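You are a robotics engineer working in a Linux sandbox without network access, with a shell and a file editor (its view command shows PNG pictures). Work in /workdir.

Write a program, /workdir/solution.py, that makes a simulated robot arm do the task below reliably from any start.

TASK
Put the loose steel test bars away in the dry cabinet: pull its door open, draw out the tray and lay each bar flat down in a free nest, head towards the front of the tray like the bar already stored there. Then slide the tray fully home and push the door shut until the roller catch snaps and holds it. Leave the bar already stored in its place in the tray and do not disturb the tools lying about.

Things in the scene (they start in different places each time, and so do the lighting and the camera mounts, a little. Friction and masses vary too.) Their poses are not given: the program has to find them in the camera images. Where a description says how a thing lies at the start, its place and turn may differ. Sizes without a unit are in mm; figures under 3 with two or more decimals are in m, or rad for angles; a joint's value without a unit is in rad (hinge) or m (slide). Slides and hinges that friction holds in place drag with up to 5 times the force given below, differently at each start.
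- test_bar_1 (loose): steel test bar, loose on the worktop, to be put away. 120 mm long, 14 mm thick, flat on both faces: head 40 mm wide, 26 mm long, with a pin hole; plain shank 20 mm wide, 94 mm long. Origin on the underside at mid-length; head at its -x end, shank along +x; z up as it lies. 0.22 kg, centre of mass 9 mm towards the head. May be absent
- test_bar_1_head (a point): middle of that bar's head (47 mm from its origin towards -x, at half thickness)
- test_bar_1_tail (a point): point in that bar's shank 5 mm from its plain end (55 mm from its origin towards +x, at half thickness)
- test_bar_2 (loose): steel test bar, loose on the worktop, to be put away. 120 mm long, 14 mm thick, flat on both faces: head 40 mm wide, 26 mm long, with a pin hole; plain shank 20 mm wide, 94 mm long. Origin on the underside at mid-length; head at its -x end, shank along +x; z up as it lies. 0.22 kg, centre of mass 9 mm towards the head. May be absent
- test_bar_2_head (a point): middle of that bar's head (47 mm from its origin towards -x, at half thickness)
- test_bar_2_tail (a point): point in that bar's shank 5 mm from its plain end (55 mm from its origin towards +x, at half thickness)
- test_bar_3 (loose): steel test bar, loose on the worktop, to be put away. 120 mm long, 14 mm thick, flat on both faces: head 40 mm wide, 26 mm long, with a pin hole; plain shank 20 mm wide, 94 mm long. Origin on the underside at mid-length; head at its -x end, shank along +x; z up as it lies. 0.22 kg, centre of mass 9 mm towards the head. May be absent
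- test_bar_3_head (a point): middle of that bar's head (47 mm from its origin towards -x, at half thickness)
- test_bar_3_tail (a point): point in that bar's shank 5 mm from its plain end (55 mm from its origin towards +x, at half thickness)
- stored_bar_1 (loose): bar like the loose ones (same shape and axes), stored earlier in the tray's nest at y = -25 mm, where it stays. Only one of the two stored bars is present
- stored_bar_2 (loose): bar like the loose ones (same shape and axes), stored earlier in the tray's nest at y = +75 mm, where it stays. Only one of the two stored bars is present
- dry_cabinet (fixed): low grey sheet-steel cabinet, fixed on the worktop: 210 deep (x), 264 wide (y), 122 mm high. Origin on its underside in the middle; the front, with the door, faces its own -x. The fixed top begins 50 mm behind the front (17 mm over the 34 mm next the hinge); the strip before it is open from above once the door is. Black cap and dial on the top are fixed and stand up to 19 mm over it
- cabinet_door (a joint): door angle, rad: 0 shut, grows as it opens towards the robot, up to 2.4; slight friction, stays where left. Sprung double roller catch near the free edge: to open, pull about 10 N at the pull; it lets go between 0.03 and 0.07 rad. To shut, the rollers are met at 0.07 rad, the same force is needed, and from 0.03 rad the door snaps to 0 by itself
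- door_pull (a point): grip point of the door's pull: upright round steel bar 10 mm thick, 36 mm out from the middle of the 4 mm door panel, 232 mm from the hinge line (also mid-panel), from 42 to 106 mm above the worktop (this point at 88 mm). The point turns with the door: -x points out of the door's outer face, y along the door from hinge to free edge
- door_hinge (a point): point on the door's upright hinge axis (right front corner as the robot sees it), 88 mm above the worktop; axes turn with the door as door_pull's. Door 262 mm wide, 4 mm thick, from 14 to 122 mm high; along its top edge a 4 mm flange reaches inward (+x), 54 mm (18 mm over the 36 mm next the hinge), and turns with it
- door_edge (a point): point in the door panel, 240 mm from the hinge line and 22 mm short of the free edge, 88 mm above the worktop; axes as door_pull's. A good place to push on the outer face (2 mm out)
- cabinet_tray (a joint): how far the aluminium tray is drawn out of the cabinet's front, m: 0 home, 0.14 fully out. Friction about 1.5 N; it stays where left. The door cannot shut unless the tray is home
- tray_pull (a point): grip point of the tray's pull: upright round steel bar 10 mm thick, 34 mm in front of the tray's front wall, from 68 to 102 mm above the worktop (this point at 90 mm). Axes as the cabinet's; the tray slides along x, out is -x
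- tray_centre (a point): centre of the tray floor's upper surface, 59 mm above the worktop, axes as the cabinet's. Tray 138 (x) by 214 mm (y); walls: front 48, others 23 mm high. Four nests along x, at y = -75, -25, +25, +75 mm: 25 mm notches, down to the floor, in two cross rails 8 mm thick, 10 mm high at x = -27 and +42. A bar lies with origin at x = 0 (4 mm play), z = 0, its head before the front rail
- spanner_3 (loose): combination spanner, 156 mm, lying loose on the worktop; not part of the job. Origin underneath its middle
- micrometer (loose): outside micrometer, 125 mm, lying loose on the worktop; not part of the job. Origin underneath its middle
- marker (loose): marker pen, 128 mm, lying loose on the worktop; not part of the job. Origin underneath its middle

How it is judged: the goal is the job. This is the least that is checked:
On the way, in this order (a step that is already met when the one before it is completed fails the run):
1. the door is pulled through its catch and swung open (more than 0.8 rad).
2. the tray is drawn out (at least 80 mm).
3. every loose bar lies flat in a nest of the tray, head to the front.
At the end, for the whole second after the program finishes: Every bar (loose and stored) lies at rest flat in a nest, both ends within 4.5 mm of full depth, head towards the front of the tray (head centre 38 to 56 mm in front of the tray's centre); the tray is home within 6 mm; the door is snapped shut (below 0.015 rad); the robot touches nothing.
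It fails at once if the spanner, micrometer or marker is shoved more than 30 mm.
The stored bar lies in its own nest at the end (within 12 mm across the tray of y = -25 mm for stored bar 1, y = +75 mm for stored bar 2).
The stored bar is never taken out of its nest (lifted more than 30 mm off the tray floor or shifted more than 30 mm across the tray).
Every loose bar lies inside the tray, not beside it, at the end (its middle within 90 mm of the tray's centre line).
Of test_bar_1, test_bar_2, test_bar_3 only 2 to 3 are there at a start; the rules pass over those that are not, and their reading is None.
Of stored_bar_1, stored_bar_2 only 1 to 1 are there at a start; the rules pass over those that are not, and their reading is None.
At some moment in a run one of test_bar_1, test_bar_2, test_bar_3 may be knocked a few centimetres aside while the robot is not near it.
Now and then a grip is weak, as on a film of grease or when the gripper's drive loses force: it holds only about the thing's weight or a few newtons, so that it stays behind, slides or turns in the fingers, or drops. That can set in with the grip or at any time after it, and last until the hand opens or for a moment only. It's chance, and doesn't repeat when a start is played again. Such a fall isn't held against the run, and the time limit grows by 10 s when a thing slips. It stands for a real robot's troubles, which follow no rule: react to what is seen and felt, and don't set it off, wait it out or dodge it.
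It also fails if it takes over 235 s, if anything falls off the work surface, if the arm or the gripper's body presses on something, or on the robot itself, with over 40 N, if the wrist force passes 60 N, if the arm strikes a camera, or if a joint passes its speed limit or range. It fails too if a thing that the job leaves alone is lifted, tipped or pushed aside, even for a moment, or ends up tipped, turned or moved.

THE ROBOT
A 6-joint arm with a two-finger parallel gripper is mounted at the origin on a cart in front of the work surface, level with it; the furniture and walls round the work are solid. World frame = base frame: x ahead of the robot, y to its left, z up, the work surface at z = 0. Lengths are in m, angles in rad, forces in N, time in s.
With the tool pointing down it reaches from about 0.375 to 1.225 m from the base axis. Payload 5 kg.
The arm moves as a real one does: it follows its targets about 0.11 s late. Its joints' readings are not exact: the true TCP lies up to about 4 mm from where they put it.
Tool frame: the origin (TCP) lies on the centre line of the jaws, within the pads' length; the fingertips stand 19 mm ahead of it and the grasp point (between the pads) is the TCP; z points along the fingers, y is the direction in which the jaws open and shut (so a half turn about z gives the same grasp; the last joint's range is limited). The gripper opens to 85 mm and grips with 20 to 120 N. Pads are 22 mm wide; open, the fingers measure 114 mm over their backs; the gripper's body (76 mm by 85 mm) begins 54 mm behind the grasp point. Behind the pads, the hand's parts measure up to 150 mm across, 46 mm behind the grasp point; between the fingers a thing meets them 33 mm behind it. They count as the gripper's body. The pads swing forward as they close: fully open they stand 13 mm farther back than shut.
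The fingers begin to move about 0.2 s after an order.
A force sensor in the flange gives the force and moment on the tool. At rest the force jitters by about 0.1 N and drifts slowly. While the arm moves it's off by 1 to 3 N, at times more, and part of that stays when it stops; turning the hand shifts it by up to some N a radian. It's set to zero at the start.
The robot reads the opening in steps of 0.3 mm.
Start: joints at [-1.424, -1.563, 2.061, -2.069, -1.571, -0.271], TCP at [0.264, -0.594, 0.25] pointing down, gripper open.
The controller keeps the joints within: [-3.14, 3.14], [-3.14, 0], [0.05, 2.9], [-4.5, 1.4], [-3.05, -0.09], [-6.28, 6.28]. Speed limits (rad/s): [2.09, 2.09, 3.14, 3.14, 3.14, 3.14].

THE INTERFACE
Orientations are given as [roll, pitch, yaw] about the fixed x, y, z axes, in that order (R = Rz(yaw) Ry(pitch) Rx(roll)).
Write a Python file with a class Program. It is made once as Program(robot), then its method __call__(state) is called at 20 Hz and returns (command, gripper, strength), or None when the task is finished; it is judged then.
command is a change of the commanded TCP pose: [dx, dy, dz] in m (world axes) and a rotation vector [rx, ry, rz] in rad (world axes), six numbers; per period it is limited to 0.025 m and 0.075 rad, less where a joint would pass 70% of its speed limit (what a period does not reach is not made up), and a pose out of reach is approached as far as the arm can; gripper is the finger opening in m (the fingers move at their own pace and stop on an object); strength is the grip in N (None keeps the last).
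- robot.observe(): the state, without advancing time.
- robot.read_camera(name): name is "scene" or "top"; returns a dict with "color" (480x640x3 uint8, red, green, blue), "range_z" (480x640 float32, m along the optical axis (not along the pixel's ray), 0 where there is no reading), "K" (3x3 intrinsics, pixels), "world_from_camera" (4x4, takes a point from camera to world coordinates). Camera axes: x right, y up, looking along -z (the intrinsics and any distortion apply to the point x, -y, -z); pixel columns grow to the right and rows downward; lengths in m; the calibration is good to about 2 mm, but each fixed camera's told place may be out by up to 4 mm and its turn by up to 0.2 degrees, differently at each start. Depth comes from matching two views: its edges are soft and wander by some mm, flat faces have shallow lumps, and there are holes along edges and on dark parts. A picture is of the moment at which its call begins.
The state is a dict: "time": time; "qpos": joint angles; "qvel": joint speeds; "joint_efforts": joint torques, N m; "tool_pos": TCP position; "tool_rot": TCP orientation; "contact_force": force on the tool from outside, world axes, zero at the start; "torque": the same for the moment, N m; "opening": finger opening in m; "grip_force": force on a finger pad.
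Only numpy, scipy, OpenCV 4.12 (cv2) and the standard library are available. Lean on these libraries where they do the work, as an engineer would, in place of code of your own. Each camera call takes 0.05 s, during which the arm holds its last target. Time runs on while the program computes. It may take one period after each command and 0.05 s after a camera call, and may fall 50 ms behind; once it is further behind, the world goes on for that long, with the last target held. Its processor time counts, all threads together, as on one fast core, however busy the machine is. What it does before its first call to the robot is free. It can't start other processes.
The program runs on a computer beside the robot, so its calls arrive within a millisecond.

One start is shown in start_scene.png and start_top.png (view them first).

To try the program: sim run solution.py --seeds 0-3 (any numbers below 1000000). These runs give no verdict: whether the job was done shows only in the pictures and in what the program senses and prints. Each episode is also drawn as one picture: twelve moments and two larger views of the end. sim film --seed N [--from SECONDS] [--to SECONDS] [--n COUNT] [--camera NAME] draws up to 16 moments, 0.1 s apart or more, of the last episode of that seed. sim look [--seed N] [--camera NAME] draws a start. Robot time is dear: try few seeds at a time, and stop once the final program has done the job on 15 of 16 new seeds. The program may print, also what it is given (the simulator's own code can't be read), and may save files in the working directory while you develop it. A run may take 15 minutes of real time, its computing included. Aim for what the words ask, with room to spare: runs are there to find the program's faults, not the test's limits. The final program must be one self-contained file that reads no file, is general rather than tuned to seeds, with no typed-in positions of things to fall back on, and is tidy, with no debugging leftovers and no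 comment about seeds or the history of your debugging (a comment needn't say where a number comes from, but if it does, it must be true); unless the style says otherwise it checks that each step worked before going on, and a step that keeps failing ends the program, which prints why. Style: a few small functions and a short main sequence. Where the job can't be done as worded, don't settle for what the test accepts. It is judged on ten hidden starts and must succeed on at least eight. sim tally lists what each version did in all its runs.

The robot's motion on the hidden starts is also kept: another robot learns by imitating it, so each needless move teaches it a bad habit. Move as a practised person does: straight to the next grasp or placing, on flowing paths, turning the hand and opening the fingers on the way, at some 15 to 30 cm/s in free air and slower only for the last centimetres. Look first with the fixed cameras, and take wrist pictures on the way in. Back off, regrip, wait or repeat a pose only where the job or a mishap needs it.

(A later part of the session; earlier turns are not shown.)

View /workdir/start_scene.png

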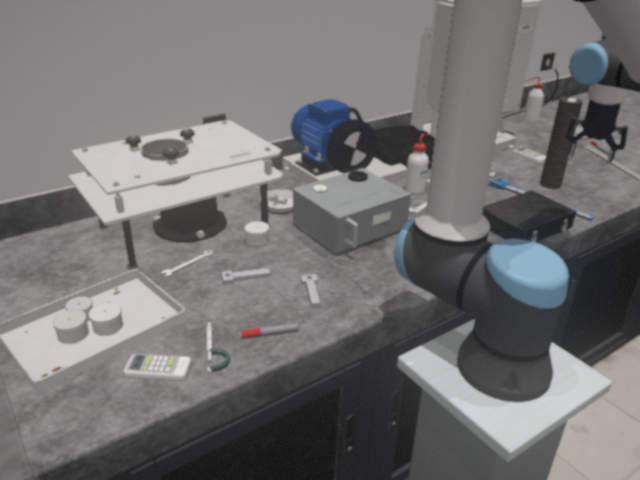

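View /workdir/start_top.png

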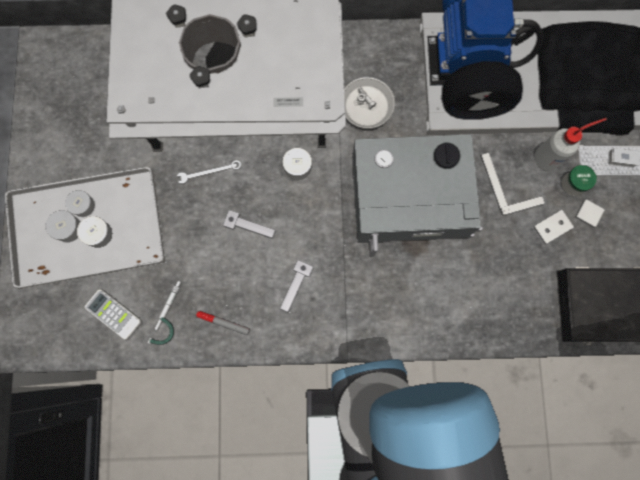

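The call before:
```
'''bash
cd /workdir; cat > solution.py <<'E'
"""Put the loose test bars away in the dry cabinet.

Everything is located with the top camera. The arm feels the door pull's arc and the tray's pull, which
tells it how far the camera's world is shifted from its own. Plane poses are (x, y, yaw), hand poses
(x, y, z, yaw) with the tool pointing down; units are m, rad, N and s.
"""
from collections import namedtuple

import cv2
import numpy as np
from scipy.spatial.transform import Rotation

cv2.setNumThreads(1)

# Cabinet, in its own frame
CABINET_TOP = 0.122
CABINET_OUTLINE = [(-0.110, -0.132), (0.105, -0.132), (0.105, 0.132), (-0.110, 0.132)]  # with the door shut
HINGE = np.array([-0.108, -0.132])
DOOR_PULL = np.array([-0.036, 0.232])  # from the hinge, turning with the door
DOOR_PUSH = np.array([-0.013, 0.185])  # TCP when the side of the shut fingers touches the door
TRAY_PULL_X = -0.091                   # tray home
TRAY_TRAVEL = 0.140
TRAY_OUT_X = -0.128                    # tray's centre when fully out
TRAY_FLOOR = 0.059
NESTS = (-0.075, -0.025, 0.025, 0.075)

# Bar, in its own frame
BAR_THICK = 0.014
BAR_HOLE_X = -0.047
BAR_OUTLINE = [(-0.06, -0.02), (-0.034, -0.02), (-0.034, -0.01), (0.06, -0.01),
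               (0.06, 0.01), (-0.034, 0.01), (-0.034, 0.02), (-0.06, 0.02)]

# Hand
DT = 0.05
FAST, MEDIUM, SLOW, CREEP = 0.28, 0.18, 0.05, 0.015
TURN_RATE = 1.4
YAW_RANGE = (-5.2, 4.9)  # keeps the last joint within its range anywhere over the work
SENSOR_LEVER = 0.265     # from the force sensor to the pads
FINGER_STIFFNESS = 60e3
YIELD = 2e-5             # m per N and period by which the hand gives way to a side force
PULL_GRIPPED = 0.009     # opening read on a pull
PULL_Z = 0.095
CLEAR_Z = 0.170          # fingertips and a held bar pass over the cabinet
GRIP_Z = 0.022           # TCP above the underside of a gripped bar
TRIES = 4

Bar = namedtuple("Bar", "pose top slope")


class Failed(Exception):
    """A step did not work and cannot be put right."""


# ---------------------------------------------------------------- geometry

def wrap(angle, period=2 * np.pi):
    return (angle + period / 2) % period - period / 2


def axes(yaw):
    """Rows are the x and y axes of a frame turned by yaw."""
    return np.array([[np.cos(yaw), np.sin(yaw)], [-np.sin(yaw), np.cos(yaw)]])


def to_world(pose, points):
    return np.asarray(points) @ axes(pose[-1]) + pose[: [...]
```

View /workdir/m.png

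View /workdir/m2.png

```text
seed 7: ran (23.4 s)
  peaks (forces smoothed over 0.04 s; joint_speed as a share of its limit): {'wrist_N': 39.77, 'joint_speed': 0.52}
seed 10: ran (22.9 s)
  peaks (forces smoothed over 0.04 s; joint_speed as a share of its limit): {'wrist_N': 39.69, 'joint_speed': 0.49}
seed 7 drawn, picture: /workdir/pics/film_17_7.png
seed 10 drawn, picture: /workdir/pics/film_17_10.png
2 run
e1.pkl
e2_12.pkl
e2_98.pkl
grip 3.25 [-144.  100.] [-144.2  100. ] [ 0.3 -2.7 -0.1] [-0.2  0.2] 32.1 0.0
grip 3.3 [-144.  100.] [-144.2  100. ] [ 0.1 -2.7 -0.1] [-0.2  0.2] 32.1 0.0
grip 3.35 [-144.  100.] [-144.2  100. ] [ 0.9 -2.8  0.1] [-0.2  0.1] 32.1 0.0
grip 3.4 [-144.  100.] [-144.1  100. ] [ 1.1 -2.5  0.4] [-0.2  0.1] 32.1 0.0
grip 3.45 [-144.  100.] [-144.  100.] [ 0.7 -3.   0.4] [-0.2  0.2] 32.1 0.0
grip 3.5 [-144.  100.] [-144.  100.] [ 0.6 -2.8  1. ] [-0.2  0.1] 32.1 0.0
grip 3.55 [-144.  100.] [-144.  100.] [ 1.  -2.6  0.9] [-0.2  0.1] 32.1 0.0
grip 3.6 [-144.  100.] [-144.  100.] [ 0.8 -2.6  0.5] [-0.2  0.1] 32.1 0.0
grip 3.65 [-144.  100.] [-144.  100.] [ 1.3 -2.7  0.7] [-0.2  0.2] 30.7 0.0
grip 3.7 [-144.  100.] [-144.  100.] [ 0.7 -2.9  0.7] [-0.2  0.1] 29.6 0.0
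grip 3.75 [-144.  100.] [-144.  100.] [ 0.6 -3.   0.8] [-0.2  0.1] 28.6 0.0
grip 3.8 [-144.  100.] [-144.  100.] [ 0.9 -2.9  0.8] [-0.2  0.1] 27.2 0.0
grip 3.85 [-144.  100.] [-144.  100.] [ 1.1 -2.8  0.8] [-0.2  0.1] 26.1 0.0
grip 3.9 [-144.  100.] [-144.  100.] [ 1.  -2.8  0.2] [-0.2  0.2] 24.8 0.0
grip 3.95 [-144.  100.] [-144.  100.] [ 1.3 -2.7  0.3] [-0.2  0.1] 23.7 0.0
grip 4.0 [-144.  100.] [-144.  100.] [ 0.9 -2.4  0.3] [-0.2  0.1] 22.3 0.0
grip 4.05 [-144.  100.] [-144.  100.] [ 1.2 -1.4  0.9] [-0.1  1.3] 21.2 0.5
grip 4.1 [-144.  100.] [-144.   100.3] [1.3 5.8 3.3] [0.2 9. ] 20.1 4.1
grip 4.15 [-144.   105.6] [-144.   100.9] [0.6 6.  4.8] [-0.3  9.9] 19.0 4.7
grip 4.2 [-144.   105.6] [-144.   102.4] [ 0.7 -2.8  0.2] [-0.1  0.2] 17.7 0.0
grip 4.25 [-144.   105.6] [-144.  104.] [ 0.6 -2.3  0.1] [-0.1  0.4] 16.3 0.0
grip 4.3 [-144.   105.6] [-144.   104.9] [ 0.6 -2.5  0.5] [-0.1  0.4] 15.2 0.0
grip 4.35 [-144.   105.6] [-144.   105.3] [ 0.9 -2.8 -0.3] [-0.1  0.3] 14.1 0.0
grip 4.4 [-144.   105.6] [-144.   105.5] [ 1.  -3.2  0.3] [-0.1  0.3] 12.8 0.0
grip 4.45 [-144.   105.6] [-144.   105.5] [ 0.8 -3.3  0.1] [-0.2  0.2] 11.7 0.0
grip 4.5 [-144.   105.6] [-144.   105.6] [ 0.6 -3.1  0.1] [-0.1  0.2] 10.3 0.0
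grip 4.55 [-144.   105.6] [-144.   105.6] [-0.4 -2.7  2.1] [-1.2  1.2] 9.5 17.6
grip 4.6 [-144.   105.6] [-144.   105.6] [-0.2 -2.9  1.8] [-1.1  1.3] 9.5 20.8
grip 4.65 [-144.   105.6] [-144.   105.6] [-0.3 -3.7  1.8] [-1.2  1.1] 9.5 20.8
grip 4.7 [-144.   105.6] [-144.   105.6] [-2.6 -3.4  5. ] [-3.2  1.3] 8.7 65.6
swing 4.85 [-145.3  105.4] [-144.1  105.5] [10.2 -3.8 -6.6] [9.1 0.5] 8.7 64.1
swing 5.05 [-152.3  104.2] [-147.3  105. ] [12.7 -3.9 -9.9] [11.2  0.7] 8.7 63.4
swing 5.25 [-169.5  100.3] [-159.3  102.7] [-2.3 -4.5  5.4] [-3.1 -0.7] 8.7 65.7
swing 5.45 [-205.7   87.7] [-186.1   95. ] [ 4.8 -3.  -5.6] [2.3 1.9] 8.7 64.3
swing 5.65 [-243.4   66.5] [-224.1   77.7] [  7.8  -8.9 -10.2] [ 4.9 -4.9] 8.7 63.7
swing 5.85 [-276.2   38.6] [-259.4   53. ] [ 12.6 -13.6 -16.2] [ 8.8 -7.9] 8.7 63.2
swing 6.05 [-303.2    5.1] [-289.4   22.4] [ 14.2 -10.7 -16.6] [11.4 -6.9] 8.7 63.1
swing 6.25 [-323.6  -32.5] [-313.1  -12.9] [ 18.5 -11.  -16.7] [13.6 -5. ] 8.7 63.3
swing 6.45 [-336.8  -73. ] [-329.8  -51.9] [ 19.2  -8.3 -11.7] [15.4 -2.7] 8.7 63.8
swing 6.65 [-342.4 -115. ] [-339.3  -92.9] [ 21.9  -4.9 -13.4] [17.7 -0.2] 8.7 64.0
swing 6.85 [-340.4 -157.1] [-341.2 -134.9] [19.5 -1.1 -5.7] [15.7  3.4] 8.7 64.5
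swing 7.05 [-331. -198.] [-335.8 -176.3] [20.   2.4 -3.4] [13.7  6.1] 8.7 64.8
swing 7.25 [-314.6 -236.3] [-323.2 -216. ] [16.4  1.5 -1.6] [10.7  7.8] 8.7 65.1
swing 7.45 [-291.9 -271. ] [-303.9 -252.7] [12.6  6.2  0.8] [7.5 8.6] 8.7 65.3
swing 7.65 [-272.9 -291.9] [-281.1 -282.5] [14.3  5.2  3.4] [7.4 9.4] 8.7 65.5
grip2 10.6 [-91.   0.] [-91.2   0.1] [ 5.1  1.3 -0.6] [-0.4 -0.1] 29.9 0.0
grip2 10.65 [-91.   0.] [-91.2   0. ] [ 4.7  1.5 -0. ] [-0.4 -0.1] 29.9 0.0
grip2 10.7 [-91.   0.] [-91.1   0. ] [4.7 1.6 0.1] [-0.4 -0.1] 29.9 0.0
grip2 10.75 [-91.   0.] [-91.1   0. ] [4.9 1.2 0.9] [-0.4 -0.1] 29.9 0.0
grip2 10.8 [-91.   0.] [-91.   0.] [4.8 1.3 0.8] [-0.4 -0. ] 29.9 0.0
grip2 10.85 [-91.   0.] [-91.   0.] [5.2 1.4 0.8] [-0.4 -0.1] 29.9 0.0
grip2 10.9 [-91.   0.] [-91.  -0.] [4.9 1.6 0.5] [-0.4 -0.1] 29.9 0.0
grip2 10.95 [-91.   0.] [-91.  -0.] [5.2 1.8 0.5] [-0.4 -0.1] 29.9 0.0
grip2 11.0 [-91.   0.] [-91.   0.] [4.5 1.8 0.6] [-0.4 -0.1] 28.8 0.0
grip2 11.05 [-91.   0.] [-91.  -0.] [5.1 1.4 0.7] [-0.4 -0.1] 27.7 0.0
grip2 11.1 [-91.   0.] [-91.   0.] [4.9 1.4 1. ] [-0.4 -0.1] 26.4 0.0
grip2 11.15 [-91.   0.] [-91.  -0.] [5.  1.3 0.4] [-0.4 -0.1] 25.3 0.0
grip2 11.2 [-91.   0.] [-91.  -0.] [5.  1.4 0.7] [-0.4 -0. ] 23.9 0.0
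grip2 11.25 [-91.   0.] [-91.  -0.] [4.6 1.2 0.7] [-0.4 -0.1] 22.8 0.0
grip2 11.3 [-91.   0.] [-91.    0.1] [5.2 5.3 2.5] [-0.1  4.4] 21.8 2.0
grip2 11.35 [-91.    6.4] [-91.    0.7] [4.1 5.9 4.8] [-1.1  5.6] 20.4 2.7
grip2 11.4 [-91.    6.4] [-91.    2.6] [4.9 1.6 0.4] [-0.4 -0. ] 19.3 0.0
grip2 11.45 [-91.    6.4] [-91.    4.5] [ 5.3  1.8 -0.7] [-0.4  0.2] 18.0 0.0
grip2 11.5 [-91.    6.4] [-91.    5.6] [4.9 1.1 0.4] [-0.4  0.1] 16.9 0.0
grip2 11.55 [-91.    6.4] [-91.    6.1] [5.2 1.8 0. ] [-0.4  0. ] 15.5 0.0
grip2 11.6 [-91.    6.4] [-91.    6.3] [5.1 1.3 0.2] [-0.4 -0.1] 14.4 0.0
grip2 11.65 [-91.    6.4] [-91.    6.4] [5.1 0.6 0.2] [-0.4 -0. ] 13.3 0.0
grip2 11.7 [-91.    6.4] [-91.    6.4] [5.2 1.1 0.4] [-0.4 -0. ] 12.0 0.0
grip2 11.75 [-91.    6.4] [-91.    6.4] [4.8 0.9 0.3] [-0.4 -0.1] 10.9 0.0
grip2 11.8 [-91.    6.4] [-91.    6.2] [ 4.3 -2.  -0.2] [-1.3 -3.1] 9.8 6.4
grip2 11.85 [-91.    6.3] [-91.    6.2] [ 2.9 -1.9  1.5] [-2.3 -2.5] 9.2 21.1
grip2 11.9 [-91.    6.3] [-91.    6.2] [ 3.2 -1.4  1. ] [-2.1 -2.3] 9.2 21.0
grip2 11.95 [-91.    6.3] [-91.    6.1] [ 1.1 -0.3  5.4] [-4.6 -1.1] 8.2 61.7
draw 12.0 [-91.    6.3] [-91.    6.1] [ 1.3 -1.1  4.6] [-4.1 -1.5] 8.2 61.6
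draw 12.05 [-91.2   6.2] [-91.    6.1] [ 1.9 -1.   4. ] [-3.6 -1.6] 8.2 61.6
draw 12.1 [-92.1   6.2] [-91.    6.1] [ 5.5 -1.2  1.1] [-0.  -1.6] 8.2 61.2
draw 12.15 [-94.2   6.2] [-91.3   6.1] [ 9.  -0.6 -1.9] [ 2.9 -1.4] 8.2 60.7
draw 12.2 [-98.    6.1] [-92.5   6.1] [ 9.6 -0.7 -1.7] [ 3.2 -0.9] 8.2 60.5
draw 12.25 [-103.3    6.1] [-94.8   6. ] [ 9.4  0.1 -1.9] [ 3.5 -0.6] 8.2 60.5
draw 12.3 [-109.9    6.1] [-98.6   6. ] [ 9.8 -0.1 -4. ] [ 3.6 -0.5] 8.2 60.4
draw 12.35 [-117.2    6.1] [-103.7    6. ] [10.9  0.3 -3.4] [ 3.5 -0.8] 8.2 60.4
draw 12.4 [-124.7    6.1] [-109.9    6. ] [ 8.6 -0.7 -2.5] [ 3.2 -1.3] 8.2 60.4
draw 12.45 [-132.2    6.1] [-116.8    6. ] [ 8.6 -1.3 -3.1] [ 2.9 -1.9] 8.2 60.4
draw 12.5 [-139.7    6.1] [-124.1    5.9] [ 7.7 -1.9 -3.1] [ 2.8 -2.3] 8.2 60.3
draw 12.55 [-147.2    6.1] [-131.5    5.9] [ 7.5 -2.7 -4.4] [ 2.7 -2.6] 8.2 60.3
draw 12.6 [-154.7    6. ] [-139.     5.9] [ 8.3 -1.4 -4.2] [ 2.7 -2.8] 8.2 60.3
draw 12.65 [-162.2    6. ] [-146.5    5.8] [ 9.4 -2.1 -5.1] [ 2.7 -2.8] 8.2 60.2
draw 12.7 [-169.7    5.9] [-154.     5.8] [ 9.1 -2.7 -4.9] [ 2.7 -2.8] 8.2 60.2
draw 12.75 [-177.2    5.9] [-161.5    5.8] [ 9.1 -2.3 -4. ] [ 2.7 -2.7] 8.2 60.2
draw 12.8 [-184.7    5.8] [-169.     5.7] [ 9.8 -1.3 -4.9] [ 2.7 -2.7] 8.2 60.2
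draw 12.85 [-192.2    5.8] [-176.6    5.7] [ 9.2 -2.7 -5.2] [ 2.7 -2.4] 8.2 60.2
draw 12.9 [-199.6    5.7] [-184.1    5.7] [ 9.5 -0.8 -4.9] [ 2.7 -2.5] 8.2 60.2
draw 12.95 [-206.5    5.7] [-191.5    5.6] [ 9.4 -1.8 -4.3] [ 2.6 -2.6] 8.2 60.2
draw 13.0 [-212.5    5.7] [-198.7    5.6] [ 8.6 -1.7 -5.3] [ 2.3 -2.7] 8.2 60.2
draw 13.05 [-217.1    5.6] [-205.4    5.6] [ 6.8 -1.8 -4.4] [ 2. -3.] 8.2 60.3
draw 13.1 [-220.3    5.6] [-211.1    5.5] [ 6.7 -2.3 -3.9] [ 1.7 -3. ] 8.2 60.3
draw 13.15 [-222.2    5.5] [-215.7    5.5] [ 6.4 -1.5 -3.6] [ 1.6 -2.8] 8.2 60.4
draw 13.2 [-223.3    5.5] [-219.     5.5] [ 6.3 -1.2 -2.8] [ 1.7 -2.2] 8.2 60.4
draw 13.25 [-224.1    5.4] [-221.1    5.4] [ 7.9 -0.6 -2.4] [ 1.9 -1.8] 8.2 60.4
draw 13.3 [-224.9    5.4] [-222.6    5.4] [ 7.9 -0.2 -2. ] [ 2.1 -1.1] 8.2 60.5
draw 13.35 [-225.6    5.4] [-223.7    5.4] [ 7.6  0.8 -2.3] [ 2.2 -0.6] 8.2 60.5
draw 13.4 [-226.4    5.4] [-224.6    5.4] [ 8.1  1.  -1.9] [ 2.4 -0.4] 8.2 60.6
draw 13.45 [-227.1    5.4] [-225.4    5.4] [ 8.2  0.7 -2.1] [ 2.4 -0.2] 8.2 60.6
draw 13.5 [-227.9    5.4] [-226.1    5.3] [ 8.3  1.1 -1.5] [ 2.5 -0.2] 8.2 60.6
draw 13.55 [-228.6    5.4] [-226.9    5.4] [ 8.5  1.  -1.2] [ 2.5 -0.2] 8.2 60.6
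draw 13.6 [-229.4    5.4] [-227.6    5.4] [ 8.5  0.2 -1.3] [ 2.5 -0.4] 8.2 60.6
draw 13.65 [-230.1    5.4] [-228.4    5.3] [ 7.8  0.3 -1.9] [ 2.4 -0.4] 8.2 60.6
draw 13.7 [-230.9    5.4] [-229.1    5.3] [ 7.9  0.8 -1.8] [ 2.4 -0.5] 8.2 60.6
draw 13.75 [-231.6    5.4] [-229.9    5.3] [ 8.1  1.  -1.7] [ 2.4 -0.6] 8.2 60.6
draw 13.8 [-232.4    5.4] [-230.6    5.3] [ 8.2 -0.  -1.9] [ 2.4 -0.6] 8.2 60.6
rel2 13.85 [-233.1    5.4] [-231.2    5.3] [ 26.   -2.1 -17.5] [20.5 -2.5] 8.2 58.9
rel2 13.9 [-231.2    5.3] [-231.3    5.3] [ 39.2  -4.9 -33.1] [34.1 -5.8] 8.2 57.8
rel2 13.95 [-231.2    5.3] [-231.1    5.4] [ 26.4  -2.2 -21.9] [21.1 -3.2] 8.2 58.7
rel2 14.0 [-231.2    5.3] [-231.     5.4] [16.3  1.  -9.3] [10.5 -0.1] 8.2 60.2
rel2 14.05 [-231.2    5.3] [-231.     5.4] [11.9  1.9 -4.4] [6.1 1. ] 8.2 60.8
rel2 14.1 [-231.2    5.3] [-231.     5.4] [10.5  1.9 -3. ] [4.7 1.1] 8.2 61.0
rel2 14.15 [-231.2    5.3] [-231.1    5.3] [ 5.4  1.4 -0.1] [-0.5 -0.1] 14.1 0.0
rel2 14.2 [-231.2    5.3] [-231.2    5.3] [5.1 1.3 0.3] [-0.5 -0.1] 21.5 0.0
[1.6 6.2] 0.2746708978016975
[ 0.5  6.7 -1. ] 0.153487161562001
grip 3.5 [-144.  100.] [-144.2  100. ] [-3.4  2.  -0.2] [-0.3  0.2] 32.1 0.0
grip 3.55 [-144.  100.] [-144.2  100. ] [-3.5  2.   0.1] [-0.3  0.2] 32.1 0.0
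grip 3.6 [-144.  100.] [-144.2  100. ] [-3.8  2.4  0.1] [-0.3  0.2] 32.1 0.0
grip 3.65 [-144.  100.] [-144.1  100. ] [-3.4  2.   0.6] [-0.3  0.2] 32.1 0.0
grip 3.7 [-144.  100.] [-144.  100.] [-3.8  1.8  0.3] [-0.4  0.2] 32.1 0.0
grip 3.75 [-144.  100.] [-144.  100.] [-3.9  1.9  0.3] [-0.4  0.1] 32.1 0.0
grip 3.8 [-144.  100.] [-144.  100.] [-3.3  1.8  0.3] [-0.4  0.1] 32.1 0.0
grip 3.85 [-144.  100.] [-144.  100.] [-3.6  1.8  0.4] [-0.4  0.2] 32.1 0.0
grip 3.9 [-144.  100.] [-144.  100.] [-3.4  2.   0.6] [-0.4  0.2] 30.7 0.0
grip 3.95 [-144.  100.] [-144.  100.] [-3.7  2.   0.2] [-0.4  0.2] 29.6 0.0
grip 4.0 [-144.  100.] [-144.  100.] [-3.4  1.7  0.5] [-0.4  0.2] 28.6 0.0
grip 4.05 [-144.  100.] [-144.  100.] [-3.6  1.7  0.4] [-0.4  0.2] 27.2 0.0
grip 4.1 [-144.  100.] [-144.  100.] [-3.7  1.7  0.4] [-0.4  0.2] 26.1 0.0
grip 4.15 [-144.  100.] [-144.  100.] [-3.7  2.2  0.3] [-0.4  0.2] 24.8 0.0
grip 4.2 [-144.  100.] [-144.  100.] [-3.4  1.8  0.7] [-0.4  0.1] 23.7 0.0
grip 4.25 [-144.  100.] [-144.  100.] [-3.7  1.8  0.2] [-0.4  0.2] 22.3 0.0
grip 4.3 [-144.  100.] [-144.  100.] [-4.1  2.   0.3] [-0.4  0.2] 21.2 0.0
grip 4.35 [-144.  100.] [-144.  100.] [-3.6  1.9  0.4] [-0.4  0.2] 20.1 0.0
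grip 4.4 [-144.  100.] [-144.  100.] [-3.4  1.7  0.1] [-0.4  0.1] 18.8 0.0
grip 4.45 [-144.  100.] [-144.   100.1] [-3.1  5.9  0.5] [-0.2  4.1] 17.7 1.8
grip 4.5 [-144.   104.3] [-144.   100.6] [-3.3  7.6  0.9] [-0.   6.3] 16.6 3.1
grip 4.55 [-144.   104.3] [-144.   101.9] [-3.   2.   0.3] [-0.3  0.2] 15.2 0.0
grip 4.6 [-144.   104.3] [-144.   103.1] [-3.5  2.2  0.1] [-0.3  0.3] 14.1 0.0
grip 4.65 [-144.   104.3] [-144.   103.8] [-3.4  2.   0.1] [-0.3  0.3] 12.8 0.0
grip 4.7 [-144.   104.3] [-144.   104.1] [-3.2  1.8  0.3] [-0.3  0.2] 11.7 0.0
grip 4.75 [-144.   104.3] [-144.   104.3] [-3.3  0.7  0.3] [-0.5 -0.9] 10.3 0.6
grip 4.8 [-144.   104.3] [-144.   104.1] [-5.9 -2.8  2.8] [-2.6 -3.9] 9.5 17.2
grip 4.85 [-144.   104.3] [-144.   104.1] [-5.4 -2.9  2.9] [-2.6 -4.1] 9.5 21.1
grip 4.9 [-144.   104.2] [-144.   104.1] [-5.3 -2.4  2.7] [-2.4 -3.4] 9.5 21.0
grip 4.95 [-144.   104.1] [-144.  104.] [-4.8 -1.5  2. ] [-2.  -2.8] 9.5 21.0
grip 5.0 [-144.  104.] [-144.  104.] [-4.7 -1.   2.3] [-1.6 -2. ] 9.5 20.9
grip 5.05 [-144.  104.] [-144.  104.] [-6.8 -0.   5.4] [-3.6 -1.1] 8.7 66.5
swing 5.25 [-145.9  103.7] [-144.2  103.9] [ 11.6   1.7 -12.3] [14.   1.4] 8.7 64.0
swing 5.45 [-155.   102.1] [-149.2  103.1] [ 4.9  2.1 -5.6] [6.9 0.7] 8.7 64.8
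swing 5.65 [-176.7   96.6] [-163.6  100. ] [-1.5 -0.  -3.2] [ 1.1 -0.6] 8.7 65.4
swing 5.85 [-214.7   81.5] [-194.8   89.8] [-2.9 -1.2 -2.1] [ 1.2 -1.5] 8.7 65.2
swing 6.05 [-251.    58.6] [-232.4   70.5] [  0.8  -5.9 -11.7] [ 4.4 -7.2] 8.7 64.6
swing 6.25 [-282.2   29.4] [-266.3   44.4] [  2.6  -6.1 -13.2] [ 7.3 -8.2] 8.7 64.2
swing 6.45 [-307.5   -4.9] [-294.6   12.8] [  5.7  -6.6 -15.4] [ 9.5 -7.2] 8.7 64.1
swing 6.65 [-326.1  -43. ] [-316.6  -23.3] [  6.8  -5.7 -12.6] [10.6 -5.2] 8.7 64.2
swing 6.85 [-337.6  -83.7] [-331.5  -62.6] [  6.8  -6.  -10.1] [11.7 -3. ] 8.7 64.7
swing 7.05 [-341.5 -125.6] [-339.2 -103.8] [ 6.2 -2.  -8.4] [14.2 -1.2] 8.7 64.7
swing 7.25 [-337.8 -167.3] [-339.5 -145.5] [ 6.  -1.7 -6. ] [12.5  1.5] 8.7 65.0
swing 7.45 [-326.8 -207.6] [-332.5 -186.4] [ 3.  -0.3 -4.7] [9.8 3.4] 8.7 65.2
swing 7.65 [-309.1 -245.2] [-318.5 -225.4] [ 1.2  1.6 -3.5] [6.7 4.2] 8.7 65.4
swing 7.85 [-285.7 -278.3] [-298.  -261.3] [-1.2  0.2 -1.6] [3.9 3.9] 8.7 65.5
swing 8.05 [-271.4 -293.4] [-277.  -287.4] [-1.1 -0.1  1.5] [5.4 4.8] 8.7 65.8
grip2 10.95 [-91.   0.] [-91.2   0. ] [-3.  -5.3 -0.6] [-0.4 -0.5] 29.9 0.0
grip2 11.0 [-91.   0.] [-91.2   0. ] [-2.7 -4.5 -0.3] [-0.4 -0.5] 29.9 0.0
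grip2 11.05 [-91.   0.] [-91.1   0. ] [-3.1 -4.9  0.2] [-0.4 -0.5] 29.9 0.0
grip2 11.1 [-91.   0.] [-91.1   0. ] [-3.3 -5.   0.4] [-0.3 -0.5] 29.9 0.0
grip2 11.15 [-91.   0.] [-91.   0.] [-3.3 -5.1  0.7] [-0.3 -0.5] 29.9 0.0
grip2 11.2 [-91.   0.] [-91.   0.] [-3.5 -5.3  0.5] [-0.3 -0.5] 29.9 0.0
grip2 11.25 [-91.   0.] [-91.   0.] [-3.5 -4.9  0.3] [-0.4 -0.5] 29.9 0.0
grip2 11.3 [-91.   0.] [-91.   0.] [-3.5 -5.1  0.3] [-0.4 -0.5] 29.9 0.0
grip2 11.35 [-91.   0.] [-91.  -0.] [-3.6 -5.3  0.5] [-0.3 -0.5] 28.8 0.0
grip2 11.4 [-91.   0.] [-91.   0.] [-3.3 -5.   0.5] [-0.3 -0.5] 27.7 0.0
grip2 11.45 [-91.   0.] [-91.   0.] [-3.2 -5.4  0.3] [-0.4 -0.5] 26.4 0.0
grip2 11.5 [-91.   0.] [-91.   0.] [-3.2 -5.2  0.4] [-0.3 -0.5] 25.3 0.0
grip2 11.55 [-91.   0.] [-91.   0.] [-3.4 -5.6  0.5] [-0.3 -0.5] 23.9 0.0
grip2 11.6 [-91.   0.] [-91.   0.] [-3.2 -5.5  0.5] [-0.4 -0.5] 22.8 0.0
grip2 11.65 [-91.   0.] [-91.   0.] [-3.3 -5.3  0.1] [-0.4 -0.5] 21.8 0.0
grip2 11.7 [-91.   0.] [-91.   0.] [-3.1 -5.2  0.6] [-0.4 -0.5] 20.4 0.0
grip2 11.75 [-91.   0.] [-91.   0.] [-3.2 -5.2  0.5] [-0.3 -0.5] 19.3 0.0
grip2 11.8 [-91.   0.] [-91.    0.1] [-3.  -2.4  1.5] [-0.1  3.1] 18.0 1.7
grip2 11.85 [-91.    4.5] [-91.    0.6] [-3.4 -0.2  2.5] [-0.4  5.8] 16.9 3.1
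grip2 11.9 [-91.    4.5] [-91.    1.9] [-3.7 -4.5  0.3] [-0.3 -0.5] 15.8 0.0
grip2 11.95 [-91.    4.5] [-91.    3.2] [-3.  -5.2  0.3] [-0.3 -0.3] 14.4 0.0
grip2 12.0 [-91.    4.5] [-91.    3.9] [-3.3 -5.3 -0.1] [-0.3 -0.4] 13.3 0.0
grip2 12.05 [-91.    4.5] [-91.    4.3] [-3.3 -5.7 -0.2] [-0.3 -0.5] 12.0 0.0
grip2 12.1 [-91.    4.5] [-91.    4.4] [-3.3 -5.9 -0.1] [-0.4 -0.5] 10.9 0.0
grip2 12.15 [-91.    4.5] [-91.    4.3] [-4.1 -8.7  0.1] [-1.3 -3.2] 9.8 6.4
grip2 12.2 [-91.    4.4] [-91.    4.3] [-5.2 -8.3  1.7] [-2.4 -2.8] 9.2 21.1
grip2 12.25 [-91.    4.4] [-91.    4.3] [-5.  -8.1  2. ] [-2.1 -2.5] 9.2 21.0
grip2 12.3 [-91.    4.4] [-91.    4.3] [-7.6 -7.3  6.2] [-4.9 -1.6] 8.2 61.7
draw 12.35 [-91.    4.4] [-91.    4.3] [-7.1 -7.9  5. ] [-4.3 -1.8] 8.2 61.6
draw 12.4 [-91.2   4.3] [-91.    4.2] [-6.6 -7.7  4.9] [-3.8 -1.9] 8.2 61.6
draw 12.45 [-92.1   4.3] [-91.    4.2] [-3.  -7.9  1.8] [ 0. -2.] 8.2 61.1
draw 12.5 [-94.2   4.3] [-91.3   4.2] [ 2.8 -7.5 -5.1] [ 6.2 -1.8] 8.2 60.2
draw 12.55 [-98.    4.3] [-92.4   4.2] [ 3.6 -6.7 -5.5] [ 6.5 -1.1] 8.2 60.1
draw 12.6 [-103.3    4.3] [-94.7   4.2] [ 5.  -6.3 -6.2] [ 6.8 -0.6] 8.2 60.0
draw 12.65 [-109.9    4.3] [-98.5   4.2] [ 4.5 -4.4 -6.3] [ 6.9 -0.2] 8.2 59.9
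draw 12.7 [-117.2    4.3] [-103.6    4.2] [ 3.4 -5.6 -5.8] [ 6.9 -0.3] 8.2 59.9
draw 12.75 [-124.7    4.3] [-109.8    4.2] [ 4.4 -6.  -6.2] [ 6.7 -0.5] 8.2 59.9
draw 12.8 [-132.2    4.3] [-116.7    4.2] [ 3.9 -6.6 -5.9] [ 6.5 -0.8] 8.2 59.9
draw 12.85 [-139.7    4.3] [-124.     4.2] [ 2.9 -5.6 -7.1] [ 6.3 -1. ] 8.2 59.9
draw 12.9 [-147.2    4.3] [-131.4    4.2] [ 2.8 -5.9 -5.6] [ 6.2 -1.1] 8.2 59.9
draw 12.95 [-154.7    4.3] [-138.9    4.3] [ 2.6 -6.  -6.2] [ 6.2 -1.1] 8.2 59.9
draw 13.0 [-162.2    4.3] [-146.4    4.3] [ 4.1 -6.4 -6.8] [ 6.2 -1.1] 8.2 59.9
draw 13.05 [-169.7    4.3] [-153.9    4.3] [ 3.1 -6.7 -7.4] [ 6.2 -1. ] 8.2 59.9
draw 13.1 [-177.2    4.3] [-161.4    4.3] [ 3.6 -6.7 -6.8] [ 6.2 -0.8] 8.2 59.9
draw 13.15 [-184.7    4.3] [-168.9    4.3] [ 2.8 -5.9 -7.5] [ 6.2 -0.8] 8.2 59.9
draw 13.2 [-192.2    4.4] [-176.5    4.3] [ 3.4 -6.9 -8.3] [ 6.3 -0.8] 8.2 59.9
draw 13.25 [-199.6    4.4] [-184.     4.3] [ 3.5 -5.6 -7.8] [ 6.2 -0.7] 8.2 59.8
draw 13.3 [-206.5    4.4] [-191.4    4.3] [ 4.2 -6.7 -8. ] [ 6.  -0.9] 8.2 59.8
draw 13.35 [-212.5    4.4] [-198.6    4.3] [ 3.8 -7.8 -6.7] [ 5.8 -1.1] 8.2 59.8
draw 13.4 [-217.1    4.4] [-205.3    4.3] [ 1.5 -8.1 -7. ] [ 5.5 -1.3] 8.2 59.9
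draw 13.45 [-220.3    4.4] [-211.     4.4] [ 2.9 -7.6 -5.8] [ 5.2 -1.6] 8.2 60.0
draw 13.5 [-222.2    4.4] [-215.6    4.4] [ 1.9 -7.1 -5.8] [ 5.  -1.7] 8.2 60.0
draw 13.55 [-223.3    4.3] [-218.8    4.4] [ 1.9 -7.8 -6.3] [ 5.1 -1.5] 8.2 60.0
draw 13.6 [-224.1    4.3] [-221.     4.3] [ 2.5 -7.2 -5.1] [ 5.3 -1.3] 8.2 60.1
draw 13.65 [-224.9    4.3] [-222.5    4.3] [ 2.2 -7.2 -5.2] [ 5.5 -0.9] 8.2 60.1
draw 13.7 [-225.6    4.3] [-223.6    4.3] [ 2.7 -6.3 -5.4] [ 5.6 -0.7] 8.2 60.1
draw 13.75 [-226.4    4.3] [-224.5    4.3] [ 2.8 -6.2 -5.5] [ 5.6 -0.6] 8.2 60.1
draw 13.8 [-227.1    4.3] [-225.3    4.3] [ 3.2 -6.1 -4.6] [ 5.7 -0.7] 8.2 60.1
draw 13.85 [-227.9    4.4] [-226.     4.3] [ 3.1 -6.2 -5.1] [ 5.7 -0.8] 8.2 60.1
draw 13.9 [-228.6    4.4] [-226.8    4.3] [ 2.5 -6.4 -5.4] [ 5.7 -0.8] 8.2 60.1
draw 13.95 [-229.4    4.4] [-227.5    4.3] [ 2.4 -6.7 -5.2] [ 5.7 -0.9] 8.2 60.1
draw 14.0 [-230.1    4.4] [-228.3    4.3] [ 2.8 -6.5 -5.2] [ 5.7 -0.9] 8.2 60.1
draw 14.05 [-230.9    4.4] [-229.     4.3] [ 3.2 -6.8 -5.1] [ 5.7 -1. ] 8.2 60.1
draw 14.1 [-231.6    4.4] [-229.8    4.3] [ 3.2 -6.7 -5.2] [ 5.7 -1. ] 8.2 60.1
draw 14.15 [-232.4    4.4] [-230.5    4.3] [ 2.7 -6.7 -4.7] [ 5.7 -1.1] 8.2 60.1
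rel2 14.2 [-233.1    4.4] [-231.2    4.3] [ 15.6  -7.9 -14.5] [18.9 -2. ] 8.2 59.2
rel2 14.25 [-231.2    4.3] [-231.3    4.3] [ 30.6 -10.  -33.8] [34.  -4.2] 8.2 57.8
rel2 14.3 [-231.2    4.3] [-231.2    4.4] [ 17.5  -8.4 -22.4] [20.7 -2.5] 8.2 58.8
rel2 14.35 [-231.2    4.3] [-231.1    4.4] [ 7.  -6.1 -9.2] [ 9.8 -0.1] 8.2 60.3
rel2 14.4 [-231.2    4.3] [-231.     4.4] [ 2.5 -5.2 -3.6] [5.2 0.6] 8.2 61.0
rel2 14.45 [-231.2    4.3] [-231.     4.4] [ 0.8 -5.  -2.6] [3.7 0.7] 8.2 61.2
rel2 14.5 [-231.2    4.3] [-231.1    4.3] [-3.5 -6.  -0.1] [-0.4 -0.5] 14.1 0.0
rel2 14.55 [-231.2    4.3] [-231.2    4.3] [-3.2 -5.7  0.1] [-0.3 -0.5] 21.5 0.0
[2.6 4.7] 0.25172910003528054
[ 1.7  5.2 -0.9] 0.15029332013329702
```

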